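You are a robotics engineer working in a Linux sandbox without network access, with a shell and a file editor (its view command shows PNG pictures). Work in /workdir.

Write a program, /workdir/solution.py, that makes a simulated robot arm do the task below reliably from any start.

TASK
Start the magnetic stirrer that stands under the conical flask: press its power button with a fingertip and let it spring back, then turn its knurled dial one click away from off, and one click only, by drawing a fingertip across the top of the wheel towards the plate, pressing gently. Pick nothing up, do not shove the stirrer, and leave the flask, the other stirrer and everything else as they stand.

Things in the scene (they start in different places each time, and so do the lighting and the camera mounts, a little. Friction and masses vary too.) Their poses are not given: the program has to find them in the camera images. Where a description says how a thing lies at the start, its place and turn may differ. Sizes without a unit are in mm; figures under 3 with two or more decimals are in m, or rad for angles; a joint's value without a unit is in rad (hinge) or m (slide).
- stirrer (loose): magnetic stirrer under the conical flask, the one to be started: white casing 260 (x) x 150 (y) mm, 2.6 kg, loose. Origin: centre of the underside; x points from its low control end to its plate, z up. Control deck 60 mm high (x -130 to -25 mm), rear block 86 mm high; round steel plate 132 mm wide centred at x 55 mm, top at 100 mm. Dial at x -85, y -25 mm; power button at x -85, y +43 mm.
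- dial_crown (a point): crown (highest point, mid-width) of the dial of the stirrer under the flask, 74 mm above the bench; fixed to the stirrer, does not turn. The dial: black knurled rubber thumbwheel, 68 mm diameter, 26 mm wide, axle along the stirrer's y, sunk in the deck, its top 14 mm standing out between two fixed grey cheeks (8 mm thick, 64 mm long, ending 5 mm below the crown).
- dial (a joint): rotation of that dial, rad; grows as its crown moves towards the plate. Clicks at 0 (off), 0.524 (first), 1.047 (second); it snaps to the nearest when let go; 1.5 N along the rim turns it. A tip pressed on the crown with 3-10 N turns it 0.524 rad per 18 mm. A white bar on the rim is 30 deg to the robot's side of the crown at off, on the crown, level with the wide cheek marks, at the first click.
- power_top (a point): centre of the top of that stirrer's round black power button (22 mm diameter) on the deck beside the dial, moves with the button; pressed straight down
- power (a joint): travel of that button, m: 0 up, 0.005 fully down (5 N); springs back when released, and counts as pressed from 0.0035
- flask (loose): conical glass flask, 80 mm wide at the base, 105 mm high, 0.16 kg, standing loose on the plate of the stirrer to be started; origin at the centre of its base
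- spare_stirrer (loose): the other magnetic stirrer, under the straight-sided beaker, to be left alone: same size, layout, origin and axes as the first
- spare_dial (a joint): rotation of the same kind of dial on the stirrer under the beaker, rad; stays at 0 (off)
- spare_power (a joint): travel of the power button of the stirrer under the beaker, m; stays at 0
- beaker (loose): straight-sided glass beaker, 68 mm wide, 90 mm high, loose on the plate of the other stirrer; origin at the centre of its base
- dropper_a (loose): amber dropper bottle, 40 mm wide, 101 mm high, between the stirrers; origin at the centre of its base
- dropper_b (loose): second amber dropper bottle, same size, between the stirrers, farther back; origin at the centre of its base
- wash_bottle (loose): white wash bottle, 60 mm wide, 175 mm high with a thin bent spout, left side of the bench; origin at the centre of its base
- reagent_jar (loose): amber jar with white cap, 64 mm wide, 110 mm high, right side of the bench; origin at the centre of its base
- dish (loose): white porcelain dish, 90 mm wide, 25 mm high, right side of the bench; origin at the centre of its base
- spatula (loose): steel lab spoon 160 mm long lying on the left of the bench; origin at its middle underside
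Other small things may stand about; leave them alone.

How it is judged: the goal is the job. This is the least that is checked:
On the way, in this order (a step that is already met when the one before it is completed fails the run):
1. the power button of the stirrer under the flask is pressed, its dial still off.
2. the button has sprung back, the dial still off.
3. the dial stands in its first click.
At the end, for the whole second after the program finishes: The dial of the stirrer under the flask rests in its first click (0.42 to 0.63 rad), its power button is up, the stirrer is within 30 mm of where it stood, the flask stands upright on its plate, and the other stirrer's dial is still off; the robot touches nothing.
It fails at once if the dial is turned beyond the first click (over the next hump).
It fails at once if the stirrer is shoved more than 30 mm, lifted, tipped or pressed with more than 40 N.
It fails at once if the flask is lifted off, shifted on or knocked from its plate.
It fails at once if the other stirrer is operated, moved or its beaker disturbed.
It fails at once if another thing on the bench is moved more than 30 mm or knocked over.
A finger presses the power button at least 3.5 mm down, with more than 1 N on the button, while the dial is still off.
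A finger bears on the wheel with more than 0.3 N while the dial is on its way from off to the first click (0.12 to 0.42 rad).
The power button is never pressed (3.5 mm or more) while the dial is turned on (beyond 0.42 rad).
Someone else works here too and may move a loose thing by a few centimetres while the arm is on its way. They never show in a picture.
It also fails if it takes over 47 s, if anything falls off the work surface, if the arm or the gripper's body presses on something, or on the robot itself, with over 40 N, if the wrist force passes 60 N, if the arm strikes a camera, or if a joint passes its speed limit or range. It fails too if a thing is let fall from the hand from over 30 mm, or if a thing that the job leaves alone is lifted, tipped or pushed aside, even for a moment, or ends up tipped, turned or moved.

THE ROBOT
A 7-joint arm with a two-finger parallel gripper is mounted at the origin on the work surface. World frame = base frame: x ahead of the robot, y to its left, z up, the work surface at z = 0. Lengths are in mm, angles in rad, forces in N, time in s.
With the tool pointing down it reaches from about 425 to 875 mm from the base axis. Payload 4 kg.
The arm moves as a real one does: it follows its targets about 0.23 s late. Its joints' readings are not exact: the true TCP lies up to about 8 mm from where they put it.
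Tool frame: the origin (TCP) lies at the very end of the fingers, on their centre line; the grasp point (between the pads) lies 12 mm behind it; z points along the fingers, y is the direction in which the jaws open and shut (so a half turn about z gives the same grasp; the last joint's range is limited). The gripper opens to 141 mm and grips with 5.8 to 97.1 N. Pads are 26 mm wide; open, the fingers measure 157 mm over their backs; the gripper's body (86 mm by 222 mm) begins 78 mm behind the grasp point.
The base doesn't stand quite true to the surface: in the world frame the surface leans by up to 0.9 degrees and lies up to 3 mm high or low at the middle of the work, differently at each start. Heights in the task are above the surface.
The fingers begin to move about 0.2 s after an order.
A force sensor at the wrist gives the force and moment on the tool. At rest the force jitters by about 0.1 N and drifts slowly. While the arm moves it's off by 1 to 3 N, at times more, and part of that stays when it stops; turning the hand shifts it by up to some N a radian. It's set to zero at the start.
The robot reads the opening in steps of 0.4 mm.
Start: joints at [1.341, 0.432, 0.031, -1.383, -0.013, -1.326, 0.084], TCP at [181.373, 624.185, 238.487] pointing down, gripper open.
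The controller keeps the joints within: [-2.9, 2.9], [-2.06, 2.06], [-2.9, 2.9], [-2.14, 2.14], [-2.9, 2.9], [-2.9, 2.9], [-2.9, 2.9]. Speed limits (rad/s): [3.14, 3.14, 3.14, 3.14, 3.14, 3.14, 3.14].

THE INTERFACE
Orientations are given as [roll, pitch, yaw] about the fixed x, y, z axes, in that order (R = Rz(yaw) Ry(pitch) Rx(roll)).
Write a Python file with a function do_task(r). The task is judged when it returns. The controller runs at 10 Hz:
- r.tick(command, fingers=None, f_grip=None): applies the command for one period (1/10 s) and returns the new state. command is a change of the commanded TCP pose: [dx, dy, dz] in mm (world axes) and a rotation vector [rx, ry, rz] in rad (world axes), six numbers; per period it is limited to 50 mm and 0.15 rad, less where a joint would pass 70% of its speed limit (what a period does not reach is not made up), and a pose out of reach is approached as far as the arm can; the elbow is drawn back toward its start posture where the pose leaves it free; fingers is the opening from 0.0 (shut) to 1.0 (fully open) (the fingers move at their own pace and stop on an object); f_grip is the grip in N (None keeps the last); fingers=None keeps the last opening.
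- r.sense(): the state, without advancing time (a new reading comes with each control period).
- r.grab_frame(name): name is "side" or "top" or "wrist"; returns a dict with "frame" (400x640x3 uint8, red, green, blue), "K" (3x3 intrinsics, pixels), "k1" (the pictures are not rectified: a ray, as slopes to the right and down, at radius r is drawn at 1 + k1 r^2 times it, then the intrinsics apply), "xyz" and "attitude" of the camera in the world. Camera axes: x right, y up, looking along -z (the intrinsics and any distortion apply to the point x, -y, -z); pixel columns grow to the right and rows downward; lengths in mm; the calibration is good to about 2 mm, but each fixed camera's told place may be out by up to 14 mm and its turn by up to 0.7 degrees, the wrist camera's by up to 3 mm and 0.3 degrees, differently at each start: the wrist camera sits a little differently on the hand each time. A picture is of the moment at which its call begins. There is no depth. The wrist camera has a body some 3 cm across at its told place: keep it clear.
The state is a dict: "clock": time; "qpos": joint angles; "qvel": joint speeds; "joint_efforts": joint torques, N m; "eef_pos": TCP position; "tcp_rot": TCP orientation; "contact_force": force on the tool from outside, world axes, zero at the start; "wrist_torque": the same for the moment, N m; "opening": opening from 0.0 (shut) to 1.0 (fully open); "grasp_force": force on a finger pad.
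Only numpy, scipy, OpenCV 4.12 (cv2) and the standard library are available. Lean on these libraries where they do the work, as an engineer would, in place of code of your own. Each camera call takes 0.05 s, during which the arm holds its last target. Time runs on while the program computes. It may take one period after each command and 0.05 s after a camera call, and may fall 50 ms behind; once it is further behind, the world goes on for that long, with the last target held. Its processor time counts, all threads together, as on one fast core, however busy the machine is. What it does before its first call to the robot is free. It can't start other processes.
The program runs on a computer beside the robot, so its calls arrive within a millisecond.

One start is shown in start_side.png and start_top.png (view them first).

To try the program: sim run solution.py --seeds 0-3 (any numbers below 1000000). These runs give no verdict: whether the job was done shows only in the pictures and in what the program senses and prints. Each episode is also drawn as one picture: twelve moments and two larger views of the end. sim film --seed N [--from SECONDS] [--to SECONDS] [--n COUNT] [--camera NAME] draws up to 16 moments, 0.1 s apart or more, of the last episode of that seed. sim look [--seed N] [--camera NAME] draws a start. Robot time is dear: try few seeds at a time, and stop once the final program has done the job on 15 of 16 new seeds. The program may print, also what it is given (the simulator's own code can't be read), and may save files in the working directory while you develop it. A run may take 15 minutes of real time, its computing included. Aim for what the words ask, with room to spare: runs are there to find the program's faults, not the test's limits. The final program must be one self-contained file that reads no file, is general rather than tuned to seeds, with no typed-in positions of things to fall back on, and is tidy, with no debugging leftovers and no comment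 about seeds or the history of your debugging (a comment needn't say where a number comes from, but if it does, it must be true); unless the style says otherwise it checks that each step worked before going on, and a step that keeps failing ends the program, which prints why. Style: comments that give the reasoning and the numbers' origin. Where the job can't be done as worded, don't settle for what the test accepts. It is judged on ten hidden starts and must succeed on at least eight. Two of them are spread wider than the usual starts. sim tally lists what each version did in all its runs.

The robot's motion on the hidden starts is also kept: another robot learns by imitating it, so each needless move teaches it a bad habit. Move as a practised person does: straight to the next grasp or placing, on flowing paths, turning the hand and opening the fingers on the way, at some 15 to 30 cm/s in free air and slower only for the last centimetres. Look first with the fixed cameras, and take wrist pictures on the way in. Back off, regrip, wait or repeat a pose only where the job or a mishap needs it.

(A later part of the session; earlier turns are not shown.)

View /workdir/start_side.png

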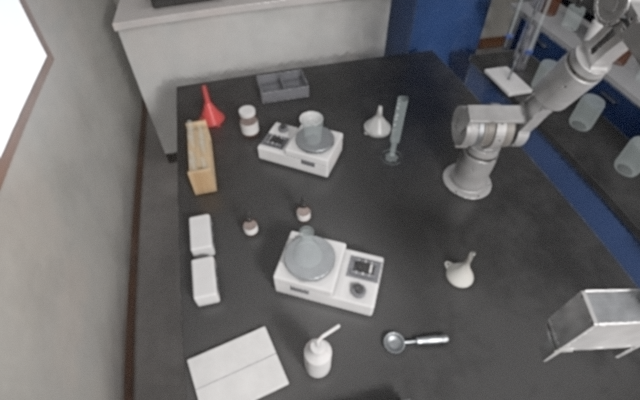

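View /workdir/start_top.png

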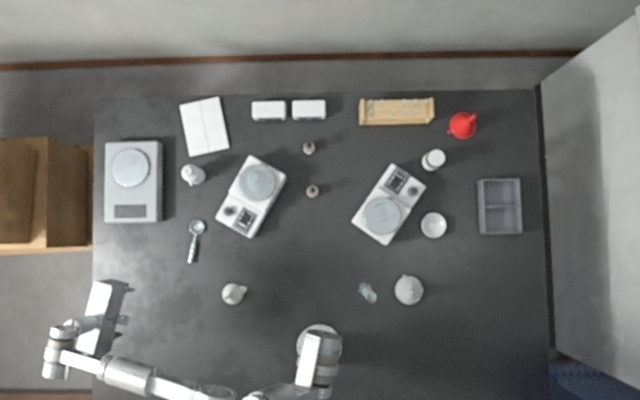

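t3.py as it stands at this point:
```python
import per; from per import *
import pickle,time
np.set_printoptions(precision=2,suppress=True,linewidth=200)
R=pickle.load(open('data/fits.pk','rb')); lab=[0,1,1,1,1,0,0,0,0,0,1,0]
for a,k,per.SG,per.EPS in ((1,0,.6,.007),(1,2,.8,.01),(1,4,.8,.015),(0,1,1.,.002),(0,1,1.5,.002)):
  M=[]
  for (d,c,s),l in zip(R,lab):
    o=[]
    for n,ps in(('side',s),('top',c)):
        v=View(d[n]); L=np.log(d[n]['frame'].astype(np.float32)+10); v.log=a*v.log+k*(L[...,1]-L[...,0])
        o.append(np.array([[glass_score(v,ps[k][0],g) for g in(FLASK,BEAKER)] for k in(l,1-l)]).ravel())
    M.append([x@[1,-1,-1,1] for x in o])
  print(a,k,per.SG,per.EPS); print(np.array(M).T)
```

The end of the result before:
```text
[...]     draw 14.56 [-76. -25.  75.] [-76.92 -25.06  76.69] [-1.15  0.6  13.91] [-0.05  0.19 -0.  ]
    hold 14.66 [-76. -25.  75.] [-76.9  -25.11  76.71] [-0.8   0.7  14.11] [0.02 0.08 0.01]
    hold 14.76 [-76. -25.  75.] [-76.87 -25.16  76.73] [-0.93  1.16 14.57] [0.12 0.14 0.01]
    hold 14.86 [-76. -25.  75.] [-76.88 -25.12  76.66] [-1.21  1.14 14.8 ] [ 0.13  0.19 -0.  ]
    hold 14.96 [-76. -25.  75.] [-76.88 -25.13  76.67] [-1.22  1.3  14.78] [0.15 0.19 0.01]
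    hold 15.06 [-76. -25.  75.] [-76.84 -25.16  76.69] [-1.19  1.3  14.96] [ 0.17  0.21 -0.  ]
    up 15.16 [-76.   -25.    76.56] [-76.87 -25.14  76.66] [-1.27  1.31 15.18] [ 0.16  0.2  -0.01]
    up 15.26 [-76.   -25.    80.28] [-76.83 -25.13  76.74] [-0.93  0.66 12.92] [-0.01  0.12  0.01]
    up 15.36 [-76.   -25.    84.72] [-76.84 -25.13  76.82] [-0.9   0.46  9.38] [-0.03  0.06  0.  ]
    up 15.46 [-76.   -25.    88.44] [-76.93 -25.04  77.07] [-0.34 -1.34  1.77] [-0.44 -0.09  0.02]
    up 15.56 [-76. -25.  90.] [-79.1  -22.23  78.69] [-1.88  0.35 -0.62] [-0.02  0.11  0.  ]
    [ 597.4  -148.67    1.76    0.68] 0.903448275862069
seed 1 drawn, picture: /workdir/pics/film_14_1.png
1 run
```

```bash
cd /workdir; cat > ex3.py <<'E'
import numpy as np
def do_task(r):
    for i in range(12):
        s=r.tick(np.zeros(6)); print(round(s['clock'],2),np.round(s['eef_pos'],1),np.round(s['tcp_rot'],4))
E
sim run ex3.py --seeds 1-2;  python3 - <<'E'
import pickle,glob,cv2,numpy as np
d=pickle.load(open(sorted(glob.glob('/workdir/data/ex2_*'))[-1],'rb'))
t=[g['frame'][...,::-1] for g in d['f']]
cv2.imwrite('/workdir/pics/m.png',np.vstack([np.hstack(t[i:i+2]) for i in (0,2)]))
E
```

View /workdir/pics/m.png

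```text
seed 1: ran (2.5 s)
  peaks (forces smoothed over 0.04 s; joint_speed as a share of its limit): {'wrist_N': 0.63, 'joint_speed': 0.0}
  printed:
    0.1 [176.  624.3 236. ] [-3.1372e+00  2.8000e-03  1.2917e+00]
    0.2 [175.7 624.4 236.1] [-3.1370e+00  2.8000e-03  1.2921e+00]
    0.3 [176.  624.4 236.1] [-3.1371e+00  2.8000e-03  1.2917e+00]
    0.4 [175.8 624.4 236.1] [-3.137e+00  2.800e-03  1.292e+00]
    0.5 [175.7 624.4 236. ] [-3.1370e+00  2.8000e-03  1.2921e+00]
    0.6 [175.9 624.4 236. ] [-3.1371e+00  2.8000e-03  1.2919e+00]
    0.7 [175.9 624.4 236.1] [-3.1372e+00  2.8000e-03  1.2919e+00]
    0.8 [175.8 624.4 236. ] [-3.1371e+00  2.9000e-03  1.2920e+00]
    0.9 [175.7 624.4 236. ] [-3.1371e+00  2.8000e-03  1.2921e+00]
    1.0 [175.8 624.4 236. ] [-3.1371e+00  2.8000e-03  1.2920e+00]
    1.1 [175.9 624.4 236. ] [-3.1371e+00  2.8000e-03  1.2919e+00]
    1.2 [175.8 624.4 236. ] [-3.1371e+00  2.8000e-03  1.2920e+00]
seed 2: ran (2.5 s)
  peaks (forces smoothed over 0.04 s; joint_speed as a share of its limit): {'wrist_N': 0.86, 'joint_speed': 0.0}
  printed:
    0.1 [179.8 623.3 232.9] [-3.1374  0.0076  1.2861]
    0.2 [179.8 623.2 232.8] [-3.1374  0.0077  1.286 ]
    0.3 [179.8 623.2 232.8] [-3.1373  0.0078  1.286 ]
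    0.4 [179.8 623.2 232.8] [-3.1373  0.0077  1.286 ]
    0.5 [179.9 623.3 232.8] [-3.1374  0.0076  1.286 ]
    0.6 [179.9 623.3 232.9] [-3.1373  0.0076  1.286 ]
    0.7 [179.9 623.3 232.9] [-3.1373  0.0075  1.286 ]
    0.8 [179.9 623.3 232.9] [-3.1373  0.0075  1.286 ]
    0.9 [179.9 623.3 232.9] [-3.1373  0.0075  1.286 ]
    1.0 [179.9 623.3 232.9] [-3.1374  0.0076  1.286 ]
    1.1 [179.9 623.2 232.9] [-3.1374  0.0076  1.286 ]
    1.2 [179.9 623.3 232.9] [-3.1374  0.0076  1.286 ]
seed 1 drawn, picture: /workdir/pics/film_16_1.png
seed 2 drawn, picture: /workdir/pics/film_16_2.png
2 run
```

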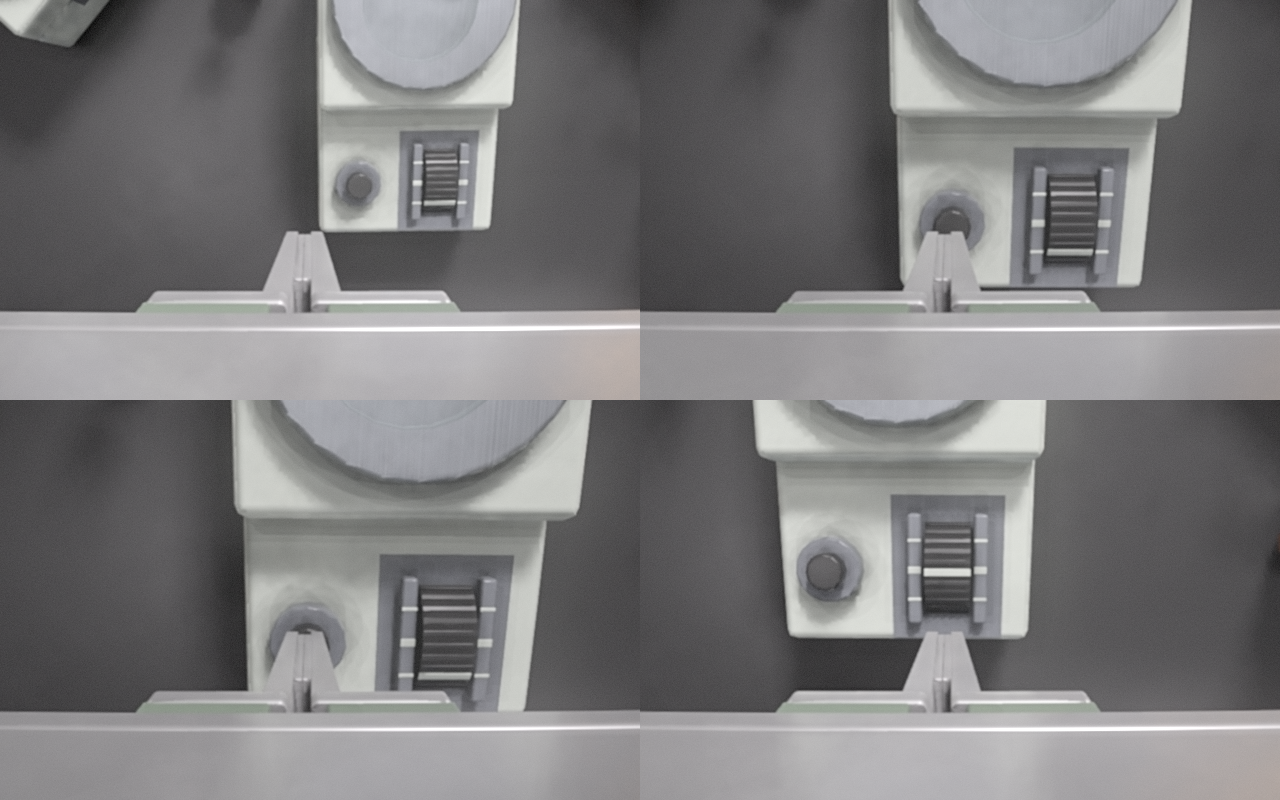

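```bash
cd /workdir; cat > solution.py <<'E'
"""Start the stirrer under the conical flask: press its button, then roll its dial one click.

The top camera finds both stirrers and the side camera tells the flask from the beaker. The
fixed cameras are some centimetres out, so the wrist camera corrects the aim on the way in,
which also follows a stirrer that somebody has moved. The shut fingers serve as one fingertip.
Heights are settled by touch, the button is checked by its feel, the dial by its white bar.

Lengths in mm, angles in rad, forces in N. A pose is (x, y, z, yaw) of a stirrer in the world;
"local" means in the stirrer's frame.
"""
from functools import lru_cache

import cv2
import numpy as np
from scipy.ndimage import minimum_filter1d
from scipy.optimize import least_squares
from scipy.spatial.transform import Rotation

cv2.setNumThreads(1)  # all threads are charged to the clock, so more of them gain nothing

# The stirrer, from the task description. The button's height was measured by touch.
DECK_Z, BLOCK_Z = 60.0, 86.0
PLATE = np.array([55.0, 0.0, 100.0])
BUTTON = np.array([-85.0, 43.0, 81.0])
BUTTON_TRAVEL, BUTTON_COUNTS = 5.0, 3.5
CROWN = np.array([-85.0, -25.0, 74.0])
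WHEEL_RADIUS, CLICK = 34.0, 0.524
STROKE = WHEEL_RADIUS * CLICK  # 18 mm, midway between the humps at 9 and 27 mm

# (radius, height) outlines of the glassware: overall sizes given, the rest read off side pictures.
FLASK = ((37, 0), (39, 8), (14, 70), (14, 98), (17, 105))
BEAKER = ((24, 0), (34, 90))

# The robot, from its description.
DT = 0.1
START_TCP = np.array([181.373, 624.185, 238.487])
BODY_HALF = np.array([43.0, 111.0])
# Pixels of the wrist picture that the hand and shut fingers fill, with some 12 px to spare.
HAND_OUTLINE = np.array([[0, 296], [125, 296], [135, 278], [255, 278], [278, 218], [338, 218],
                         [361, 278], [470, 278], [480, 296], [640, 296], [640, 400], [0, 400]])

UP = np.array([0.0, 0.0, 1.0])
CRUISE_Z = 250.0              # 45 mm over the flask's mouth, the tallest thing on the way
SPEED, ACCEL, BRAKE = 280.0, 600.0, 400.0  # mm/s and mm/s^2 in free air
BUMP_FORCE = 25.0             # well over any force meant here, well under the 40 N limit
DIAL_FORCE = 6.0              # inside the 3 to 10 N that roll the wheel without slip
TRIES = 3
LAST_TRY_AT = 36.0            # s; a try takes under 10 s of the 47 allowed


class Failure(Exception):
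    """A step cannot be done; the message says why."""


# ---------------------------------------------------------------- geometry

def turn(yaw):
    return Rotation.from_euler("z", yaw).as_matrix()


def to_world(pose, local):
    return np.asarray(local) @ turn(pose[3]).T + pose[:3]


def to_local(pose, world):
    return (world - pose[:3]) @ turn(pose[3])


def wrap(angle):
    return (angle + np.pi) % (2 * np.pi) - np.pi


def smoothstep(u):
    u = np.clip(u, 0.0, 1.0)
    return u * u * (3 - 2 * u)


def plane(xs, ys, z):
    gx, gy = np.meshgrid(xs, ys, indexing="ij")
    return np.dstack([gx, gy, np.full(gx.shape, float(z))])


def line(a, b, z, normal, step):
    """Rows of (point, normal) along a level straight edge."""
    n = int(np.hypot(*np.subtract(b, a)) / step) + 1
    return np.c_[np.linspace(a, b, n), np.full(n, z), np.tile([*normal, 0.0], (n, 1))]


def ring(centre, radius, z, n):
    """Rows of (point, outward normal) around a level circle."""
    a = np.linspace(0, 2 * np.pi, n, endpoint=False)
    out = np.c_[np.cos(a), np.sin(a), np.zeros(n)]
    return np.c_[[*centre[:2], z] + radius * out, out]


# The stirrer's edges, each normal pointing to the white side. The grey panel round the dial
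# (88 x 67) and the button's bezel (radius 19) were measured in wrist pictures.
MARKINGS = np.vstack([line((-124, 8.5), (-45, 8.5), DECK_Z, (0, 1), 4),
                      line((-124, -58.5), (-45, -58.5), DECK_Z, (0, -1), 4),
                      line((-41, -55), (-41, 5), DECK_Z, (1, 0), 2.5),
                      ring(BUTTON, 19, DECK_Z + 2, 24)])
PLATE_RIM = ring(PLATE, 66, PLATE[2], 48)
OUTLINE = np.vstack([line((-130, 13), (-130, 69), DECK_Z, (1, 0), 4),
                     line((130, -69), (130, 69), BLOCK_Z, (-1, 0), 8)]
                    + [line((x0, 75 * side), (x1, 75 * side), z, (0, -side), 7)
                       for side in (1, -1)
                       for x0, x1, z in ((-124, -45, DECK_Z), (-18, 124, BLOCK_Z))])
LEVELS = np.array([DECK_Z, BLOCK_Z, PLATE[2]])
CELL = 4.0     # search grid: about one pixel of the top camera
HALF = 39      # cells: covers the casing's half diagonal of 150 mm
HEADINGS = 72  # search in steps of 5 degrees


# ---------------------------------------------------------------- seeing

class View:
    """One picture with its calibration. Log brightness makes contrasts independent of the light."""

    def __init__(self, robot, name):
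        shot = robot.grab_frame(name)
        self.on_hand = name == "wrist"
        self.colour = np.log(cv2.GaussianBlur(shot["frame"].astype(np.float32), (0, 0), 0.6) + 10)
        self.log = cv2.cvtColor(self.colour, cv2.COLOR_RGB2GRAY)
        self.clear = np.ones(self.log.shape, np.float32)
        if self.on_hand:
            cv2.fillPoly(self.clear, [HAND_OUTLINE], 0.0)
        self.K, self.k1 = np.asarray(shot["K"], float), shot["k1"]
        self.origin = np.asarray(shot["xyz"], float)
        self.axes = Rotation.from_euler("xyz", shot["attitude"]).as_matrix() * [1, -1, -1]

    def pixels(self, points):
        ray = (points - self.origin) @ self.axes
        slope = ray[..., :2] / np.maximum(ray[..., 2:], 1.0)
        # The cap keeps the distortion from folding far-off points back into the picture.
        r2 = np.minimum((slope ** 2).sum(-1, keepdims=True), 2.0)
        uv = slope * (1 + self.k1 * r2) * np.diag(self.K)[:2] + self.K[:2, 2]
        return uv.astype(np.float32)

    def sample(self, points):
        """Log brightness at a 2-D array of world points, and which of them are in sight."""
        uv = self.pixels(points)
        return (cv2.remap(self.log, uv, None, cv2.INTER_LINEAR, borderMode=cv2.BORDER_REPLICATE),
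                cv2.remap(self.clear, uv, None, cv2.INTER_LINEAR) > 0.99)


@lru_cache(maxsize=None)
def template(heading):
    """One picture per level: +1 on the white side of each edge, -1 on the dark side."""
    edges = np.vstack([MARKINGS, PLATE_RIM, OUTLINE])
    level = np.abs(edges[:, 2:3] - LEVELS).argmin(1)
    image = np.zeros((2 * HALF + 1, 2 * HALF + 1, len(LEVELS)), np.float32)
    for side in (1, -1):
        points = (edges[:, :3] + side * CELL * edges[:, 3:]) @ turn(2 * np.pi * heading / HEADINGS).T
        cells = np.rint(points / CELL).astype(int) + HALF
        np.add.at(image, (cells[:, 0], cells[:, 1], level), side)
    return cv2.split(cv2.GaussianBlur(image, (0, 0), 0.6))


def search(view, around, reach, swing, count=1):
    """Rough poses of the best `count` stirrers within `reach` (x, y) and `swing` of a pose."""
    xs, ys = (centre + CELL * np.arange(-n, n + 1)
              for centre, n in zip(around[:2], HALF + np.ceil(np.divide(reach, CELL))))
    layers = []
    for z in LEVELS:
        image, seen = view.sample(plane(xs, ys, z))
        # Saturating the contrast stops one strong edge from outvoting the pattern.
        layers.append(np.tanh((image - cv2.GaussianBlur(image, (0, 0), 2.0)) / 0.08) * seen)
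    first, last = np.rint((around[3] + np.array([-swing, swing])) * HEADINGS / (2 * np.pi)).astype(int)
    headings = np.unique(np.arange(first, last + 1) % HEADINGS)
    scores = np.array([sum(cv2.matchTemplate(layer, part, cv2.TM_CCORR)
                           for layer, part in zip(layers, template(heading))) for heading in headings])
    poses, apart = [], int(130 / CELL)  # two casings cannot stand closer than this on both axes
    for _ in range(count):
        k, i, j = np.unravel_index(scores.argmax(), scores.shape)
        poses.append(np.array([xs[i + HALF], ys[j + HALF], 0.0, wrap(2 * np.pi * headings[k] / HEADINGS)]))
        scores[:, max(i - apart, 0):i + apart, max(j - apart, 0):j + apart] = -np.inf
    return poses


def visible_edges(view, pose):
    """The edges as this camera sees them: a wall that faces it meets the dark bench at its foot."""
    outline = OUTLINE.copy()
    facing = ((to_local(pose, view.origin) - outline[:, :3]) * outline[:, 3:]).sum(1) < 0
    outline[:, 2] = np.where(facing, 5.0, outline[:, 2] - 2.0)  # both ends of a wall are rounded
    return np.vstack([MARKINGS, PLATE_RIM, outline])


def fit(view, pose):
    """Refine a pose on the picture's edges. Also returns the share of the edges in sight that agree."""
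    pixel = np.linalg.norm(pose[:3] + DECK_Z * UP - view.origin) / view.K[0, 0]
    hold_z = 0.2 if view.on_hand else 10.0  # only the wrist camera is near enough to judge height
    for reach in np.maximum((10.0, 5.0, 3.0), 2.5 * pixel):
        edges = visible_edges(view, pose)
        steps = np.linspace(-reach, reach, 33)
        values, seen = view.sample(to_world(pose, edges[:, None, :3] + steps[:, None] * edges[:, None, 3:]))
        seen, values = seen.all(1), np.exp(values)
        rise = cv2.GaussianBlur(np.gradient(values, steps, axis=1), (9, 1), 1.5) / values.mean(1)[:, None]
        best = rise.argmax(1)
        found = seen & (rise.max(1) * pixel > 0.04) & (best > 0) & (best < len(steps) - 1)
        if found[:len(MARKINGS)].sum() < 35:  # without the markings the controls are not pinned down
            return pose, 0.0
        points, normals = edges[found, :3], edges[found, 3:]
        rays = to_world(pose, points + steps[best[found], None] * normals) - view.origin

        def misses(p):
            hits = view.origin + rays * ((points[:, 2] + p[2] - view.origin[2]) / rays[:, 2])[:, None]
            return np.r_[((to_local(p, hits) - points) * normals).sum(1) / pixel, hold_z * p[2]]

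        result = least_squares(misses, pose, loss="soft_l1", x_scale=[1, 1, 3, 0.01], max_nfev=8, xtol=1e-4)
        pose = result.x
    return pose, (np.abs(result.fun[:-1]) * pixel < max(1.5, pixel)).sum() / max(seen.sum(), 80)


def glass_score(view, pose, profile):
    """How well a vessel's silhouette, anywhere on the plate, lies on the picture's gradients."""
    foot, zoom = to_world(pose, PLATE), 4
    rings = np.array([view.pixels(foot + ring((0, 0), radius, z, 32)[:, :3]) for radius, z in profile])
    corner = rings.min((0, 1)) - 4
    rings = np.rint((rings - corner) * zoom).astype(np.int32)
    mask = np.zeros(rings.max((0, 1))[::-1] + 4 * zoom, np.uint8)
    for pair in zip(rings, rings[1:]):
        cv2.fillConvexPoly(mask, cv2.convexHull(np.vstack(pair)), 1)
    contour = cv2.findContours(mask, cv2.RETR_EXTERNAL, cv2.CHAIN_APPROX_NONE)[0][0][::zoom, 0]
    inward = gradient(mask.astype(np.float32), zoom)[contour[:, 1], contour[:, 0]]
    inward /= np.linalg.norm(inward, axis=1, keepdims=True)

    span = np.arange(-28, 29, 2.0)  # a vessel can stand this far off centre and still be on the plate
    offsets = plane(span, span, 0).reshape(-1, 3)
    offsets = offsets[np.linalg.norm(offsets, axis=1) <= span[-1]]
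    shifts = view.pixels(foot + 50 * UP + offsets) - view.pixels(foot + 50 * UP)
    uv = (contour / zoom + corner + shifts[:, None]).astype(np.float32)

    # Glass is a little brighter and a little greener than what lies behind it. The gradients are
    # faint, so their direction counts and not their size, down to a floor near the picture's noise.
    score = 0.0
    for image, blur, floor in ((view.log, 0.6, 0.007), (view.colour[..., 1] - view.colour[..., 0], 0.8, 0.002)):
        slope = cv2.remap(gradient(image, blur), uv, None, cv2.INTER_LINEAR)
        along = (slope * inward).sum(-1)
        score = score + (along * np.abs(along) / ((slope ** 2).sum(-1) + floor ** 2)).mean(1) / 2
    return score.max()


def gradient(image, blur):
    return np.dstack(np.gradient(cv2.GaussianBlur(image, (0, 0), blur))[::-1])


def tall_things(sightings, spare):
    """Local (x, y, radius) of what stands as high as the gripper's body, 164 mm when on the dial.

    `sightings` holds (view, pose of the stirrer in that view), so each camera's error cancels.
    """
    # Flask and beaker: the radius at that height, plus 20 mm for standing off centre.
    things = [[*PLATE[:2], 18 + 20], [*to_local(sightings[0][1], to_world(spare, PLATE))[:2], 34 + 20]]
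    for z in (150, 170):  # the wash bottle's shoulder and spout
        grid = plane(np.arange(-260, 100, 5), np.arange(-220, 240, 5), z)
        white = np.ones(grid.shape[:2], bool)
        for view, pose in sightings:  # a point in the air is filled only if both cameras see white there
            image, seen = view.sample(to_world(pose, grid))
            casing = np.median(view.sample(to_world(pose, plane(np.arange(-55, -40), np.arange(20, 60), DECK_Z)))[0])
            white &= seen & (image > (np.median(image) + casing) / 2)
        points = grid[white]
        for local in (lambda p: p, lambda p: to_local(spare, to_world(sightings[0][1], p))):
            # The casings are white too; the margin allows for their parallax in the top view.
            points = points[(np.abs(local(points)[:, :2]) > (130 + 25, 75 + 25)).any(1)]
        things += [[x, y, 10] for x, y, _ in points]
    return np.array(things)


def hand_twist(things):
    """The least turn of the hand from the stirrer's heading that keeps its wide body clear."""
    def merit(twist):
        gap = np.inf
        for tip in (BUTTON[:2], CROWN[:2] + (STROKE / 2, 0)):
            outside = np.abs((things[:, :2] - tip) @ turn(twist)[:2, :2]) - BODY_HALF
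            distance = np.linalg.norm(np.maximum(outside, 0), axis=1) + np.minimum(outside.max(1), 0)
            gap = min(gap, (distance - things[:, 2]).min())
        return min(gap, 25.0) - 5.0 * abs(twist)  # beyond 25 mm of room, prefer the straight hand

    return max(np.linspace(-0.8, 0.8, 17), key=merit)


def survey(robot):
    """From the fixed cameras: the pose of the stirrer under the flask, and the hand's twist."""
    for _ in range(TRIES):
        top, side = View(robot, "top"), View(robot, "side")
        # The search covers the bench in front of the arm as far as it reaches, at every heading.
        rough = search(top, np.array([600.0, 0, 0, 0]), (320, 560), np.pi, count=3)
        # Stirrers agree on 0.65 or more of their edges, other white things on under 0.4.
        above = [pose for pose, agreed in (fit(top, p) for p in rough) if agreed > 0.5][:2]
        if len(above) < 2:
            trouble = "the top camera does not show two stirrers"
            continue
        beside = [fit(side, search(side, pose, (60, 60), 0.05)[0])[0] for pose in above]
        # The task puts the controls on the robot's side, which weighs against a stirrer turned away.
        flask = [glass_score(side, seen, FLASK) - glass_score(side, seen, BEAKER)
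                 - 0.25 * smoothstep(abs(wrap(pose[3])) - 1.0) for pose, seen in zip(above, beside)]
        if abs(flask[0] - flask[1]) < 0.1:
            trouble = "the flask cannot be told from the beaker"
            continue
        k = int(np.argmax(flask))
        things = tall_things([(top, above[k]), (side, beside[k])], above[1 - k])
        return (above[k] + beside[k] + [0, 0, 0, above[k][3] + wrap(beside[k][3] - above[k][3]) - beside[k][3]]) / 2, hand_twist(things)
    raise Failure(trouble)


def read_dial(view, pose):
    """The click at which the white bar stands (0 is off), or None if the picture does not show it."""
    angles = np.radians(np.arange(-40.0, 40.5, 0.5))
    rim = CROWN + WHEEL_RADIUS * np.c_[np.sin(angles), np.zeros_like(angles), np.cos(angles) - 1]
    values, seen = view.sample(to_world(pose, rim[:, None] + np.linspace(-9, 9, 7)[:, None] * (0, 1, 0)))
    # The bar is 4 mm wide; a 2.7 mm minimum filter removes the thinner glints on the knurls.
    profile = minimum_filter1d(np.median(values, axis=1), 9)
    windows = [np.abs(angles - (click - 1) * CLICK) < 0.11 for click in range(3)]
    bright = np.array([profile[window].max() for window in windows])
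    runner_up, best = np.argsort(bright)[-2:]
    if not seen[windows[best]].all() or bright[best] - bright[runner_up] < 0.15:
        return None
    return int(best)


class Stirrer:
    """What is known of the stirrer to be started, kept up to date with the wrist camera."""

    def __init__(self, robot, pose, twist):
        self.robot, self.twist = robot, twist
        self.pose = pose          # as last seen
        self.aim = pose.copy()    # follows `pose` gradually, so that the hand's path stays smooth
        self.felt_z = None        # height by touch, better than by sight
        self.view = None          # the last wrist picture, if it showed the stirrer
        self.misses = 0

    def look(self):
        view = View(self.robot, "wrist")
        # The fixed cameras' error plus a push of a few centimetres; wider if that keeps failing.
        reach, swing = (80, 0.26) if self.misses < 4 else (130, 0.6)
        pose, agreed = fit(view, search(view, self.pose, (reach, reach), swing)[0])
        if agreed > 0.6 and abs(pose[2]) < 25:
            self.pose, self.view, self.misses = pose, view, 0
        else:
            self.view, self.misses = None, self.misses + 1

    def steer(self):
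        """Move the aim one period towards the pose; returns how far the controls are still off."""
        error = self.pose - self.aim
        error[3] = wrap(error[3])
        if self.felt_z is not None:
            error[2] = self.felt_z - self.aim[2]
        size = np.linalg.norm(error * (1, 1, 1, 100))  # the controls lie about 100 mm from the origin
        self.aim += error * min(0.5, 10.0 / max(size, 1e-6))
        return size


# ---------------------------------------------------------------- moving

class Arm:
    """Takes absolute targets for a hand that points down with its fingers shut."""

    def __init__(self, robot):
        self.robot = robot
        self.state = robot.sense()
        # Commands add up from the nominal start, which the first reading misses by up to 7 mm.
        self.target = START_TCP.copy() if np.linalg.norm(self.tip - START_TCP) < 15 else self.tip
        self.attitude = Rotation.from_euler("xyz", self.state["tcp_rot"])
        self.yaw = self.state["tcp_rot"][2]

    @property
    def tip(self):
        return np.array(self.state["eef_pos"], float)

    @property
    def push(self):
        return self.state["contact_force"][2]

    def step(self, target, yaw=None, guard=True):
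        if yaw is not None:
            self.yaw += np.clip(yaw - self.yaw, -0.13, 0.13)  # under the controller's 0.15 a period
        attitude = Rotation.from_euler("xyz", [np.pi, 0.0, self.yaw])
        command = np.r_[target - self.target, (attitude * self.attitude.inv()).as_rotvec()]
        self.state = self.robot.tick(command, fingers=0.0)
        self.target, self.attitude = np.array(target, float), attitude
        if guard and np.linalg.norm(self.state["contact_force"]) > BUMP_FORCE:
            raise Failure("the hand met something harder than expected")

    def sink(self, spot, speed):
        """One period straight down over `spot`, taking out any sideways error that the reading shows."""
        self.target[:2] += 0.15 * (self.tip - self.target)[:2]
        self.step(np.r_[spot[:2], self.target[2] - speed * DT])


def sweep(start, end):
    """Round the base, where the reach is sure, at cruising height; then curve down onto `end`."""
    u = 1 - np.linspace(1, 0, 200) ** 2  # dense at the end, where the path turns downward
    radius = np.interp(u, (0, 1), (np.hypot(*start[:2]), np.hypot(*end[:2])))
    bearing = np.interp(u, (0, 1), (np.arctan2(start[1], start[0]), np.arctan2(end[1], end[0])))
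    xy = radius[:, None] * np.c_[np.cos(bearing), np.sin(bearing)]
    # A quarter ellipse 110 mm long keeps the tip above 205 mm until 35 mm from the end.
    near = 1 - np.minimum(np.linalg.norm(xy - end[:2], axis=1) / 110.0, 1.0)
    cruise = start[2] + (CRUISE_Z - start[2]) * smoothstep(4 * u)
    return np.c_[xy, end[2] + (cruise - end[2]) * np.sqrt(1 - near ** 2)]


def bezier(*points):
    u = np.linspace(0, 1, 60)[:, None]
    return np.hstack([(1 - u) ** 3, 3 * u * (1 - u) ** 2, 3 * u ** 2 * (1 - u), u ** 3]) @ np.array(points)


def hop(start, end):
    """A low arch that comes straight down on `end`."""
    top = max(start[2], end[2] + 25)
    return bezier(start, [*start[:2], top], [*end[:2], top], end)


def rise(start, end):
    """Straight up at first, so that the tip does not drag the wheel back, then over to `end`."""
    return bezier(start, start + 25 * UP, end - 15 * UP, end)


def glide(arm, stirrer, shape, local_end, end_speed, watch=True):
    """Follow a path to a point on the stirrer, re-aiming it from wrist pictures taken on the way."""
    start, start_yaw = arm.target.copy(), arm.yaw
    done, speed, waited, next_look = 0.0, 20.0, 0.0, 0.0
    while done < 1.0:
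        near = np.linalg.norm((arm.tip - to_world(stirrer.aim, local_end))[:2]) < 190  # deck in view
        if watch and near and arm.state["opening"] < 0.1 and arm.state["clock"] >= next_look:
            next_look = arm.state["clock"] + 0.3
            stirrer.look()
        off_aim = stirrer.steer()
        path = shape(start, to_world(stirrer.aim, local_end))
        along = np.r_[0, np.cumsum(np.linalg.norm(np.diff(path, axis=0), axis=1))]
        left = (1 - done) * along[-1]

        # Do not come low before the wrist camera has the stirrer and the aim has caught up with it.
        keep_off = 0.0
        if watch and (stirrer.view is None or off_aim > 4):
            keep_off = 130.0 if stirrer.view is None else min(2 * off_aim, 130.0)
        room = max(left - keep_off, 0.0)
        # The fastest step from which braking still ends at the final speed where the room ends.
        lag = BRAKE * DT / 2
        safe = np.sqrt(((0 if keep_off else end_speed) + lag) ** 2 + 2 * BRAKE * room) - lag
        speed = min(SPEED, speed + ACCEL * DT, safe)
        done = min(done + speed * DT / along[-1], 1.0)
        waited += DT * (speed < 5)
        if waited > 3:
            raise Failure("the wrist camera does not find the stirrer")

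        # The hand has turned by three quarters of the way, before it comes down among things.
        yaw = start_yaw + smoothstep(done / 0.75) * (stirrer.aim[3] + stirrer.twist - start_yaw)
        arm.step(np.array([np.interp(done * along[-1], along, axis) for axis in path.T]), yaw)


def feel_down(arm, stirrer, local_spot, speed, until):
    """Sink onto a point until the push passes `until`. Returns the sensor's zero and (z, push) rows.

    The zero is taken here, at this slow and steady speed, because fast moves shift it by some N.
    """
    floor = to_world(stirrer.aim, local_spot)[2] - 10
    trace = [(arm.tip[2], arm.push)]
    while arm.target[2] > floor:
        stirrer.steer()
        arm.sink(to_world(stirrer.aim, local_spot), speed)
        zero = np.median([push for _, push in trace[-12:]] if len(trace) < 12 else [push for _, push in trace[-12:-5]])
        trace.append((arm.tip[2], arm.push))
        if arm.push - zero > until:
            return zero, trace
    return None, trace


# ---------------------------------------------------------------- the job

def press_button(arm, stirrer):
    """Press the button home and let it up. Returns what went wrong, or None."""
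    # The spring gives 1 N at the top and 5 N at the bottom. The arm trails its target by 2 mm at
    # 9 mm/s, so at 3 N the target is already about at the bottom: from there it only creeps.
    zero, trace = feel_down(arm, stirrer, BUTTON, 9.0, until=3.0)
    if zero is None:
        return "the fingertip found no button"
    for _ in range(15):
        if arm.push - zero > 5.3:
            break
        arm.step(arm.target - 2.0 * DT * UP)
        trace.append((arm.tip[2], arm.push))
    bottom, home = arm.tip[2], arm.push - zero > 5.3
    touched = max((i for i, (_, push) in enumerate(trace[:-1]) if push - zero < 0.7), default=0)
    travel = (trace[touched][0] + trace[touched + 1][0]) / 2 - bottom

    # A button that springs back goes on pushing at the tip while the tip rises.
    followed = 0.0
    for _ in range(15):
        arm.step(arm.target + 15.0 * DT * UP, guard=False)
        if arm.push - zero > 0.7:
            followed = arm.tip[2] - bottom
        if arm.tip[2] - bottom > BUTTON_TRAVEL - 1.5:
            break
    if not home or travel < BUTTON_COUNTS:
        return f"the button gave only {travel:.1f} mm"
    if followed < 2.0:
        return "the button did not spring back"
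    stirrer.felt_z = bottom + BUTTON_TRAVEL - BUTTON[2]
    return None


def roll_dial(arm, stirrer, local_start, force):
    """Bear on the crown with `force`, draw the tip one click's length towards the plate, and let go."""
    zero, _ = feel_down(arm, stirrer, local_start, 5.0, until=2.0)
    if zero is None:
        return
    forward = turn(stirrer.aim[3])[:, 0]
    origin, first_tip = arm.target.copy(), arm.tip
    height, drawn, last_error = origin[2], 0.0, force - (arm.push - zero)
    for _ in range(35):
        # Against the wheel the arm gives about 4.5 N per mm at once and keeps adding to it, some
        # 0.25 s late; a PI rule with a loop gain under a half holds the force without ringing.
        error = force - (arm.push - zero)
        height -= 0.025 * error + 0.09 * (error - last_error)
        last_error = error
        if arm.push - zero > 3.0:
            drawn = min(drawn + 18.0 * DT, STROKE)
        arm.step(np.r_[(origin + drawn * forward)[:2], height])
        if (arm.tip - first_tip) @ forward > STROKE - 2.0:  # the rest follows while the tip unloads
            break
    for _ in range(10):
        arm.step(arm.target + 20.0 * DT * UP, guard=False)
        if arm.push - zero < 2.0:
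            break


def switch_on(arm, stirrer):
    shape = sweep
    for _ in range(TRIES):
        # Sight gives the height to about 5 mm, so the slow part starts 8 mm above the button.
        glide(arm, stirrer, shape, BUTTON + 8 * UP, 9.0)
        trouble = press_button(arm, stirrer)
        if trouble is None:
            return
        if arm.state["clock"] > LAST_TRY_AT:
            break
        shape = hop
    raise Failure(trouble)


def set_first_click(arm, stirrer):
    # Starting half a stroke early keeps the crown under the flat, 26 mm long tip throughout.
    start = CROWN - (STROKE / 2, 0, 0)
    # The hand leaves upward and away from the flask, to where its fingers no longer hide the wheel.
    leave = CROWN + turn(stirrer.twist) @ (-25, 0, 55)
    for attempt in range(TRIES):
        # The button gave the height; the bench's lean over the 68 mm between them is 1 mm.
        glide(arm, stirrer, hop, start + 3 * UP, 5.0)
        roll_dial(arm, stirrer, start, DIAL_FORCE + attempt)  # a little firmer if it slipped
        glide(arm, stirrer, rise, leave, 10.0, watch=False)
        for _ in range(6):
            arm.step(arm.target)
            stirrer.look()
            click = read_dial(stirrer.view, stirrer.pose) if stirrer.view else None
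            if click is not None:
                break
        if click == 1:
            return
        if click is None:  # another stroke might then be one too many
            raise Failure("the dial's white bar cannot be seen, so the click is not confirmed")
        if click == 2:
            raise Failure("the dial went past the first click")
        if arm.state["clock"] > LAST_TRY_AT:
            break
    raise Failure("the dial stays at off")


def do_task(r):
    for heading in range(HEADINGS):  # free of charge before the first call to the robot
        template(heading)
    arm = Arm(r)
    try:
        stirrer = Stirrer(r, *survey(r))
        switch_on(arm, stirrer)
        set_first_click(arm, stirrer)
        print("Done: button pressed and released, dial seen in its first click.")
    except Failure as why:
        print(f"Stopped: {why}.")
        if arm.tip[2] < CRUISE_Z - 20 or np.linalg.norm(arm.state["contact_force"]) > 10:
            for _ in range(6):  # leave nothing under load
                arm.step(arm.target + 80.0 * DT * UP, guard=False)
E
cat > mkdev.sh <<'E'
cat solution.py devtail.py > dev.py
E
cat > devtail.py <<'E'

import pickle, time
np.set_printoptions(precision=2,suppress=True,linewidth=200)
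_do=do_task; LOG={'s':[],'f':[],'ev':[]}
class Px:
    def __init__(s,r): s.r=r
    def sense(s): return s.r.sense()
    def tick(s,c,**k):
        st=s.r.tick(c,**k); LOG['s'].append((st,np.array(c),PH[0])); return st
    def grab_frame(s,n):
        g=s.r.grab_frame(n); LOG['f'].append((n,g,LOG['s'][-1][0]['clock'] if LOG['s'] else 0)); return g
PH=['']
def hook(name,show=None):
    f=globals()[name]
    def w(*a,**k):
        old=PH[0]; PH[0]=name; o=f(*a,**k); PH[0]=old
        if show: print(name,round(LOG['s'][-1][0]['clock'],2) if LOG['s'] else 0,show(o,a))
        return o
    globals()[name]=w
hook('survey',lambda o,a:o); hook('glass_score',lambda o,a:round(float(o),2)); hook('glide'); hook('feel_down',lambda o,a:(o[0],to_local(a[1].pose,a[0].tip)))
hook('press_button',lambda o,a:(o,a[1].felt_z)); hook('roll_dial',lambda o,a:''); hook('read_dial',lambda o,a:o)
_look=Stirrer.look
def look(s):
    _look(s); LOG['ev'].append((LOG['f'][-1][2],s.pose.copy(),s.view is not None))
Stirrer.look=look
def do_task(r):
    try: _do(Px(r))
    finally:
        print('looks',' '.join('%.1f:(%.0f,%.0f,%.0f,%.2f)'%(t,*p) if ok else '%.1f:X'%t for t,p,ok in LOG['ev']))
        n='data/run_%d.pkl'%time.time_ns(); print(n); pickle.dump(LOG,open(n,'wb'))
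E
cat > show.py <<'E'
import pickle,sys,glob,numpy as np
from solution import *
np.set_printoptions(precision=1,suppress=True,linewidth=200)
d=pickle.load(open(sys.argv[1] if len(sys.argv)>1 else sorted(glob.glob('data/run_*'))[-1],'rb')); p=d['ev'][-1][1]; T=START_TCP.copy()
for s,c,ph in d['s']:
    T=T+c[:3]; print('%.2f %-12s'%(s['clock'],ph),'v%4.0f'%(np.linalg.norm(c[:3])*10),to_local(p,T),to_local(p,s['eef_pos']),s['contact_force']@turn(p[3]),'q4 %.2f'%s['qpos'][3])
E
sh mkdev.sh; sim run dev.py --seeds 2; python3 show.py
```

```text
seed 2: ran (11.07 s, 0.68 s of it while the program computed)
  peaks (forces smoothed over 0.04 s; joint_speed as a share of its limit): {'wrist_N': 14.24, 'joint_speed': 0.18}
  printed:
    glass_score 0 0.75
    glass_score 0 0.38
    glass_score 0 0.45
    glass_score 0 0.9
    survey 0 (array([623.34, 181.55,  -0.01,  -0.01]), np.float64(0.0))
    feel_down 4.57 (np.float64(-0.20406944798641113), array([-84.91,  43.27,  82.44]))
    press_button 5.47 (None, np.float64(7.385655743013487))
    feel_down 7.47 (np.float64(-0.396856278770656), array([-94.18, -26.08,  76.08]))
    roll_dial 8.97 
    read_dial 9.67 1
    Done: button pressed and released, dial seen in its first click.
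    looks 2.4:(607,165,-1,-0.01) 2.7:(607,168,2,-0.02) 3.1:(607,170,2,-0.01) 3.4:(606,171,3,-0.01) 5.5:(606,171,4,-0.01) 5.8:(606,171,4,-0.01) 6.1:(606,171,4,-0.01) 9.7:(607,170,3,-0.02)
    data/run_1799217002625649882.pkl
seed 2 drawn, picture: /workdir/pics/film_17_2.png
1 run
0.77 glide        v  80 [-427.4  442.5  236. ] [-436.3  444.5  230.2] [ 0.1 -0.4 -0.6] q4 -1.39
0.87 glide        v 140 [-414.5  437.   236.6] [-435.7  444.5  230.3] [-0.  -0.1 -0.9] q4 -1.39
0.97 glide        v 200 [-396.3  428.8  238.2] [-432.7  443.5  232.1] [-3.1  0.9  0.6] q4 -1.39
1.07 glide        v 260 [-373.2  417.3  241.1] [-417.6  437.8  234.5] [-0.7 -0.7  0.1] q4 -1.39
1.17 glide        v 280 [-348.8  403.9  244.3] [-397.8  429.6  237.4] [-1.  -0.5 -0.3] q4 -1.40
1.27 glide        v 280 [-325.   389.4  246.7] [-375.4  419.5  240.5] [-1.7 -0.6 -0.4] q4 -1.40
1.37 glide        v 280 [-301.8  373.8  247.4] [-351.8  406.4  243.5] [-0.5 -0.8 -2.2] q4 -1.40
1.47 glide        v 280 [-279.2  357.2  247.4] [-328.3  392.1  245.6] [ 0.5  0.2 -1.9] q4 -1.40
1.57 glide        v 280 [-257.5  339.6  247.4] [-305.2  376.7  246.7] [-0.9  0.6 -0.4] q4 -1.40
1.67 glide        v 280 [-236.5  321.   247.4] [-282.9  360.   247.1] [-1.2  0.3 -1.3] q4 -1.41
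1.77 glide        v 280 [-216.5  301.5  247.4] [-261.3  342.2  247.3] [ 0.6 -1.4 -1.3] q4 -1.41
1.87 glide        v 280 [-197.3  281.1  247.4] [-240.4  323.5  247.4] [ 0.1 -0.8 -0.5] q4 -1.41
1.97 glide        v 280 [-179.1  259.8  247.4] [-220.2  304.2  247.4] [-0.2  0.5 -0.3] q4 -1.42
2.07 glide        v 280 [-161.8  237.7  247.4] [-201.   284.   247.5] [ 0.7 -1.  -1.7] q4 -1.42
2.17 glide        v 280 [-145.7  214.9  247.4] [-182.6  263.   247.5] [-0.9  0.3 -0.4] q4 -1.43
2.27 glide        v 280 [-130.6  191.3  247.4] [-165.3  241.1  247.5] [ 0.7 -0.7 -0.9] q4 -1.43
2.37 glide        v 280 [-116.6  167.1  247.4] [-148.9  218.4  247.5] [-1.2  0.3 -0.3] q4 -1.44
2.52 glide        v 321 [-108.5  136.   245.8] [-126.4  183.6  247.6] [-0.1 -0.6  0.4] q4 -1.45
2.62 glide        v 307 [-101.7  107.8  235.7] [-115.9  161.2  246.9] [-0.8  0.2  0.3] q4 -1.46
2.72 glide        v 292 [-96.1  85.  218.4] [-109.9  139.7  243.3] [-1.   0.1 -0.7] q4 -1.49
2.87 glide        v 268 [-92.1  69.2 197.1] [-100.4  103.9  229.1] [-1.6 -0.5 -0. ] q4 -1.53
2.97 glide        v 274 [-89.1  56.9 172.8] [-94.5  85.1 216.8] [-0.2 -1.2  0.5] q4 -1.56
3.07 glide        v 243 [-87.2  49.  149.8] [-91.5  72.  201. ] [-1.2 -0.7  0.5] q4 -1.60
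3.22 glide        v 200 [-86.3  45.1 130.2] [-87.7  54.7 171.4] [-0.9 -2.1 -1.5] q4 -1.65
3.32 glide        v 163 [-85.9  43.1 114. ] [-85.2  46.6 155. ] [ 0.1 -2.1 -0.1] q4 -1.67
3.42 glide        v 125 [-85.7  42.3 101.5] [-84.6  43.3 138.1] [-0.7 -0.7 -0.3] q4 -1.69
3.57 glide        v  81 [-85.9  42.5  93.4] [-84.1  39.7 116.7] [-0.6 -0.6 -0.6] q4 -1.72
3.67 glide        v  42 [-86.   42.8  89.3] [-84.4  40.3 106.4] [-0.8 -1.6 -0.4] q4 -1.73
3.77 feel_down    v  11 [-86.4  43.3  88.4] [-85.2  41.6  98.2] [-1.3 -0.1 -0.8] q4 -1.74
3.87 feel_down    v  10 [-86.5  43.6  87.5] [-86.2  43.2  92.9] [-0.8 -0.7 -0.2] q4 -1.75
3.97 feel_down    v   9 [-86.5  43.6  86.6] [-86.8  44.7  90.1] [-0.5 -0.6 -0.5] q4 -1.75
4.07 feel_down    v   9 [-86.5  43.3  85.7] [-87.7  46.5  88.4] [ 0.1 -1.1 -0.7] q4 -1.75
4.17 feel_down    v  11 [-86.2  42.8  84.8] [-87.4  45.9  87.1] [-1.5 -0.8 -0.2] q4 -1.76
4.27 feel_down    v  10 [-86.   42.4  83.9] [-87.   44.6  85.9] [-0.7 -0.2  0.7] q4 -1.76
4.37 feel_down    v   9 [-85.9  42.2  83. ] [-86.8  44.4  84.9] [-1.6  0.9  1.7] q4 -1.76
4.47 feel_down    v   9 [-85.8  42.   82.1] [-86.4  43.9  83.9] [-1.6  1.9  2.6] q4 -1.76
4.57 feel_down    v   9 [-85.8  41.9  81.2] [-86.1  43.3  82.9] [-1.5  2.2  3.3] q4 -1.76
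4.67 press_button v   2 [-85.8  41.9  81. ] [-85.9  43.1  82. ] [-1.8  2.4  4.1] q4 -1.77
4.77 press_button v   2 [-85.8  41.9  80.8] [-85.9  43.   81.1] [-1.7  3.2  4.4] q4 -1.77
4.87 press_button v   2 [-85.8  41.9  80.6] [-85.8  43.   80.8] [-2.6  3.6 10.2] q4 -1.77
4.97 press_button v  15 [-85.8  41.9  82.1] [-85.8  43.   80.7] [-2.6  3.6 12. ] q4 -1.77
5.07 press_button v  15 [-85.8  41.9  83.6] [-85.8  43.   80.8] [-2.6  3.4  9.4] q4 -1.77
5.17 press_button v  15 [-85.8  41.9  85.1] [-85.8  43.   80.9] [-2.3  3.1  5.2] q4 -1.77
5.27 press_button v  15 [-85.8  41.9  86.6] [-85.8  42.9  81.5] [-2.   2.7  3.9] q4 -1.77
5.37 press_button v  15 [-85.8  41.9  88.1] [-85.3  41.8  83.2] [-1.4  2.1  2.6] q4 -1.77
5.47 press_button v  15 [-85.8  41.9  89.6] [-85.3  41.   85. ] [-0.5  1.   1.5] q4 -1.77
5.67 glide        v  76 [-86.4  37.2  95.6] [-86.5  39.7  87.6] [-0.4 -0.7 -1.2] q4 -1.77
5.77 glide        v 137 [-88.   24.3 100. ] [-86.9  39.   90.1] [-0.7 -0.6 -0.4] q4 -1.77
5.92 glide        v 198 [-90.5   4.7 100.7] [-86.3  31.4  96.9] [-0.7 -1.  -0. ] q4 -1.77
6.02 glide        v 158 [-92.4 -10.7  97.6] [-88.2  22.6  99. ] [-0.7  0.5 -0.5] q4 -1.78
6.12 glide        v 118 [-93.7 -21.   91.9] [-90.8   8.1  99. ] [-1.1 -0.7 -0.3] q4 -1.80
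6.27 glide        v  80 [-94.2 -25.5  85.4] [-92.2 -12.8  95.1] [-0.9 -2.4 -0.5] q4 -1.82
6.37 glide        v  37 [-94.2 -26.2  81.7] [-92.1 -22.7  91.4] [-0.7 -1.3 -0.8] q4 -1.84
6.47 feel_down    v   7 [-94.6 -26.5  81.2] [-92.8 -25.9  88.2] [-0.9 -0.3 -0.4] q4 -1.84
6.57 feel_down    v   6 [-94.9 -26.4  80.7] [-93.  -27.5  86.2] [-0.6 -0.9 -0.5] q4 -1.85
6.67 feel_down    v   7 [-95.1 -26.1  80.2] [-93.5 -27.2  84.1] [-1.1 -0.9 -0.8] q4 -1.85
6.77 feel_down    v   6 [-95.2 -25.8  79.7] [-94.5 -25.9  82.4] [ 0.1 -0.5 -0.7] q4 -1.86
6.87 feel_down    v   5 [-95.3 -25.7  79.2] [-95.4 -24.1  81.1] [-0.4 -0.6 -0. ] q4 -1.86
6.97 feel_down    v   5 [-95.1 -25.8  78.7] [-96.2 -22.1  80.2] [-1.3  1.  -0.5] q4 -1.86
7.07 feel_down    v   7 [-94.9 -26.3  78.2] [-95.8 -23.5  79.5] [-0.8 -0.8 -0.4] q4 -1.86
7.17 feel_down    v   6 [-94.7 -26.5  77.7] [-95.5 -24.7  78.9] [-0.6 -0.5 -0.3] q4 -1.86
7.27 feel_down    v   5 [-94.6 -26.6  77.2] [-95.1 -25.6  78.3] [-1.1 -0.8 -0. ] q4 -1.86
7.37 feel_down    v   5 [-94.5 -26.5  76.7] [-94.8 -26.1  77.8] [-1.5  0.   0.6] q4 -1.86
7.47 feel_down    v   5 [-94.4 -26.3  76.2] [-94.8 -26.2  77.7] [-1.6  0.5  3.1] q4 -1.86
7.57 roll_dial    v  18 [-92.6 -26.3  76.2] [-94.8 -26.2  77.6] [-1.8  0.8  5.8] q4 -1.86
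7.67 roll_dial    v  18 [-90.8 -26.3  76.4] [-94.7 -26.2  77.4] [-2.3  1.4 11.3] q4 -1.86
7.77 roll_dial    v  19 [-89.  -26.3  77.1] [-93.8 -26.2  77.3] [-3.4  1.6 14.2] q4 -1.86
7.87 roll_dial    v  19 [-87.2 -26.3  77.5] [-92.  -26.2  77.4] [-3.1  1.1 13. ] q4 -1.86
7.97 roll_dial    v  18 [-85.4 -26.2  77.6] [-90.6 -26.1  77.5] [-2.7  0.9 11.6] q4 -1.85
8.07 roll_dial    v  18 [-83.6 -26.2  77.6] [-89.  -26.1  77.6] [-2.6  1.6 10.8] q4 -1.85
8.17 roll_dial    v  18 [-81.8 -26.2  77.7] [-87.2 -26.1  77.6] [-1.7  0.9  9.5] q4 -1.85
8.27 roll_dial    v  18 [-80.  -26.2  77.7] [-84.6 -26.   77.6] [-1.9  0.8  8.5] q4 -1.84
8.37 roll_dial    v  18 [-78.2 -26.2  77.6] [-81.3 -26.   77.7] [-0.3  0.6  7.5] q4 -1.84
8.47 roll_dial    v  16 [-76.6 -26.2  77.6] [-79.6 -26.   77.7] [0.1 0.4 8. ] q4 -1.83
8.57 roll_dial    v   1 [-76.6 -26.2  77.7] [-78.1 -26.   77.7] [-0.8  0.5  8.5] q4 -1.83
8.67 roll_dial    v  20 [-76.6 -26.2  79.7] [-77.2 -25.9  77.7] [-1.1  0.7  8.5] q4 -1.83
8.77 roll_dial    v  20 [-76.6 -26.2  81.7] [-77.1 -26.   77.8] [-0.9  0.6  5.2] q4 -1.83
8.87 roll_dial    v  20 [-76.6 -26.2  83.7] [-77.5 -26.   77.9] [-0.3  1.   2.1] q4 -1.83
8.97 roll_dial    v  20 [-76.6 -26.2  85.7] [-78.7 -27.3  78.2] [-1.  -1.  -1.1] q4 -1.83
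9.07 glide        v  80 [-77.8 -26.2  93.6] [-78.7 -27.6  79.8] [-0.6 -0.9 -1.1] q4 -1.82
9.17 glide        v 139 [-85.  -26.2 105.5] [-78.4 -27.2  84.6] [-0.1 -1.5 -1.6] q4 -1.82
9.27 glide        v 159 [-96.8 -26.3 116.1] [-80.3 -27.5  93. ] [-0.2 -0.9 -1.9] q4 -1.82
9.37 glide        v 119 [-105.8  -26.4  124. ] [-83.4 -27.6 104.8] [ 0.5 -0.1  0.3] q4 -1.82
9.47 glide        v  78 [-110.   -26.4  130.6] [-91.9 -28.  114.7] [-0.1 -1.2 -0.5] q4 -1.83
9.57 glide        v  32 [-110.5  -26.5  133.8] [-101.2  -25.8  122.5] [ 0.  -1.3 -0.5] q4 -1.84
9.67              v   0 [-110.5  -26.5  133.8] [-108.2  -23.4  128.4] [-1.   0.8 -0.3] q4 -1.84
```

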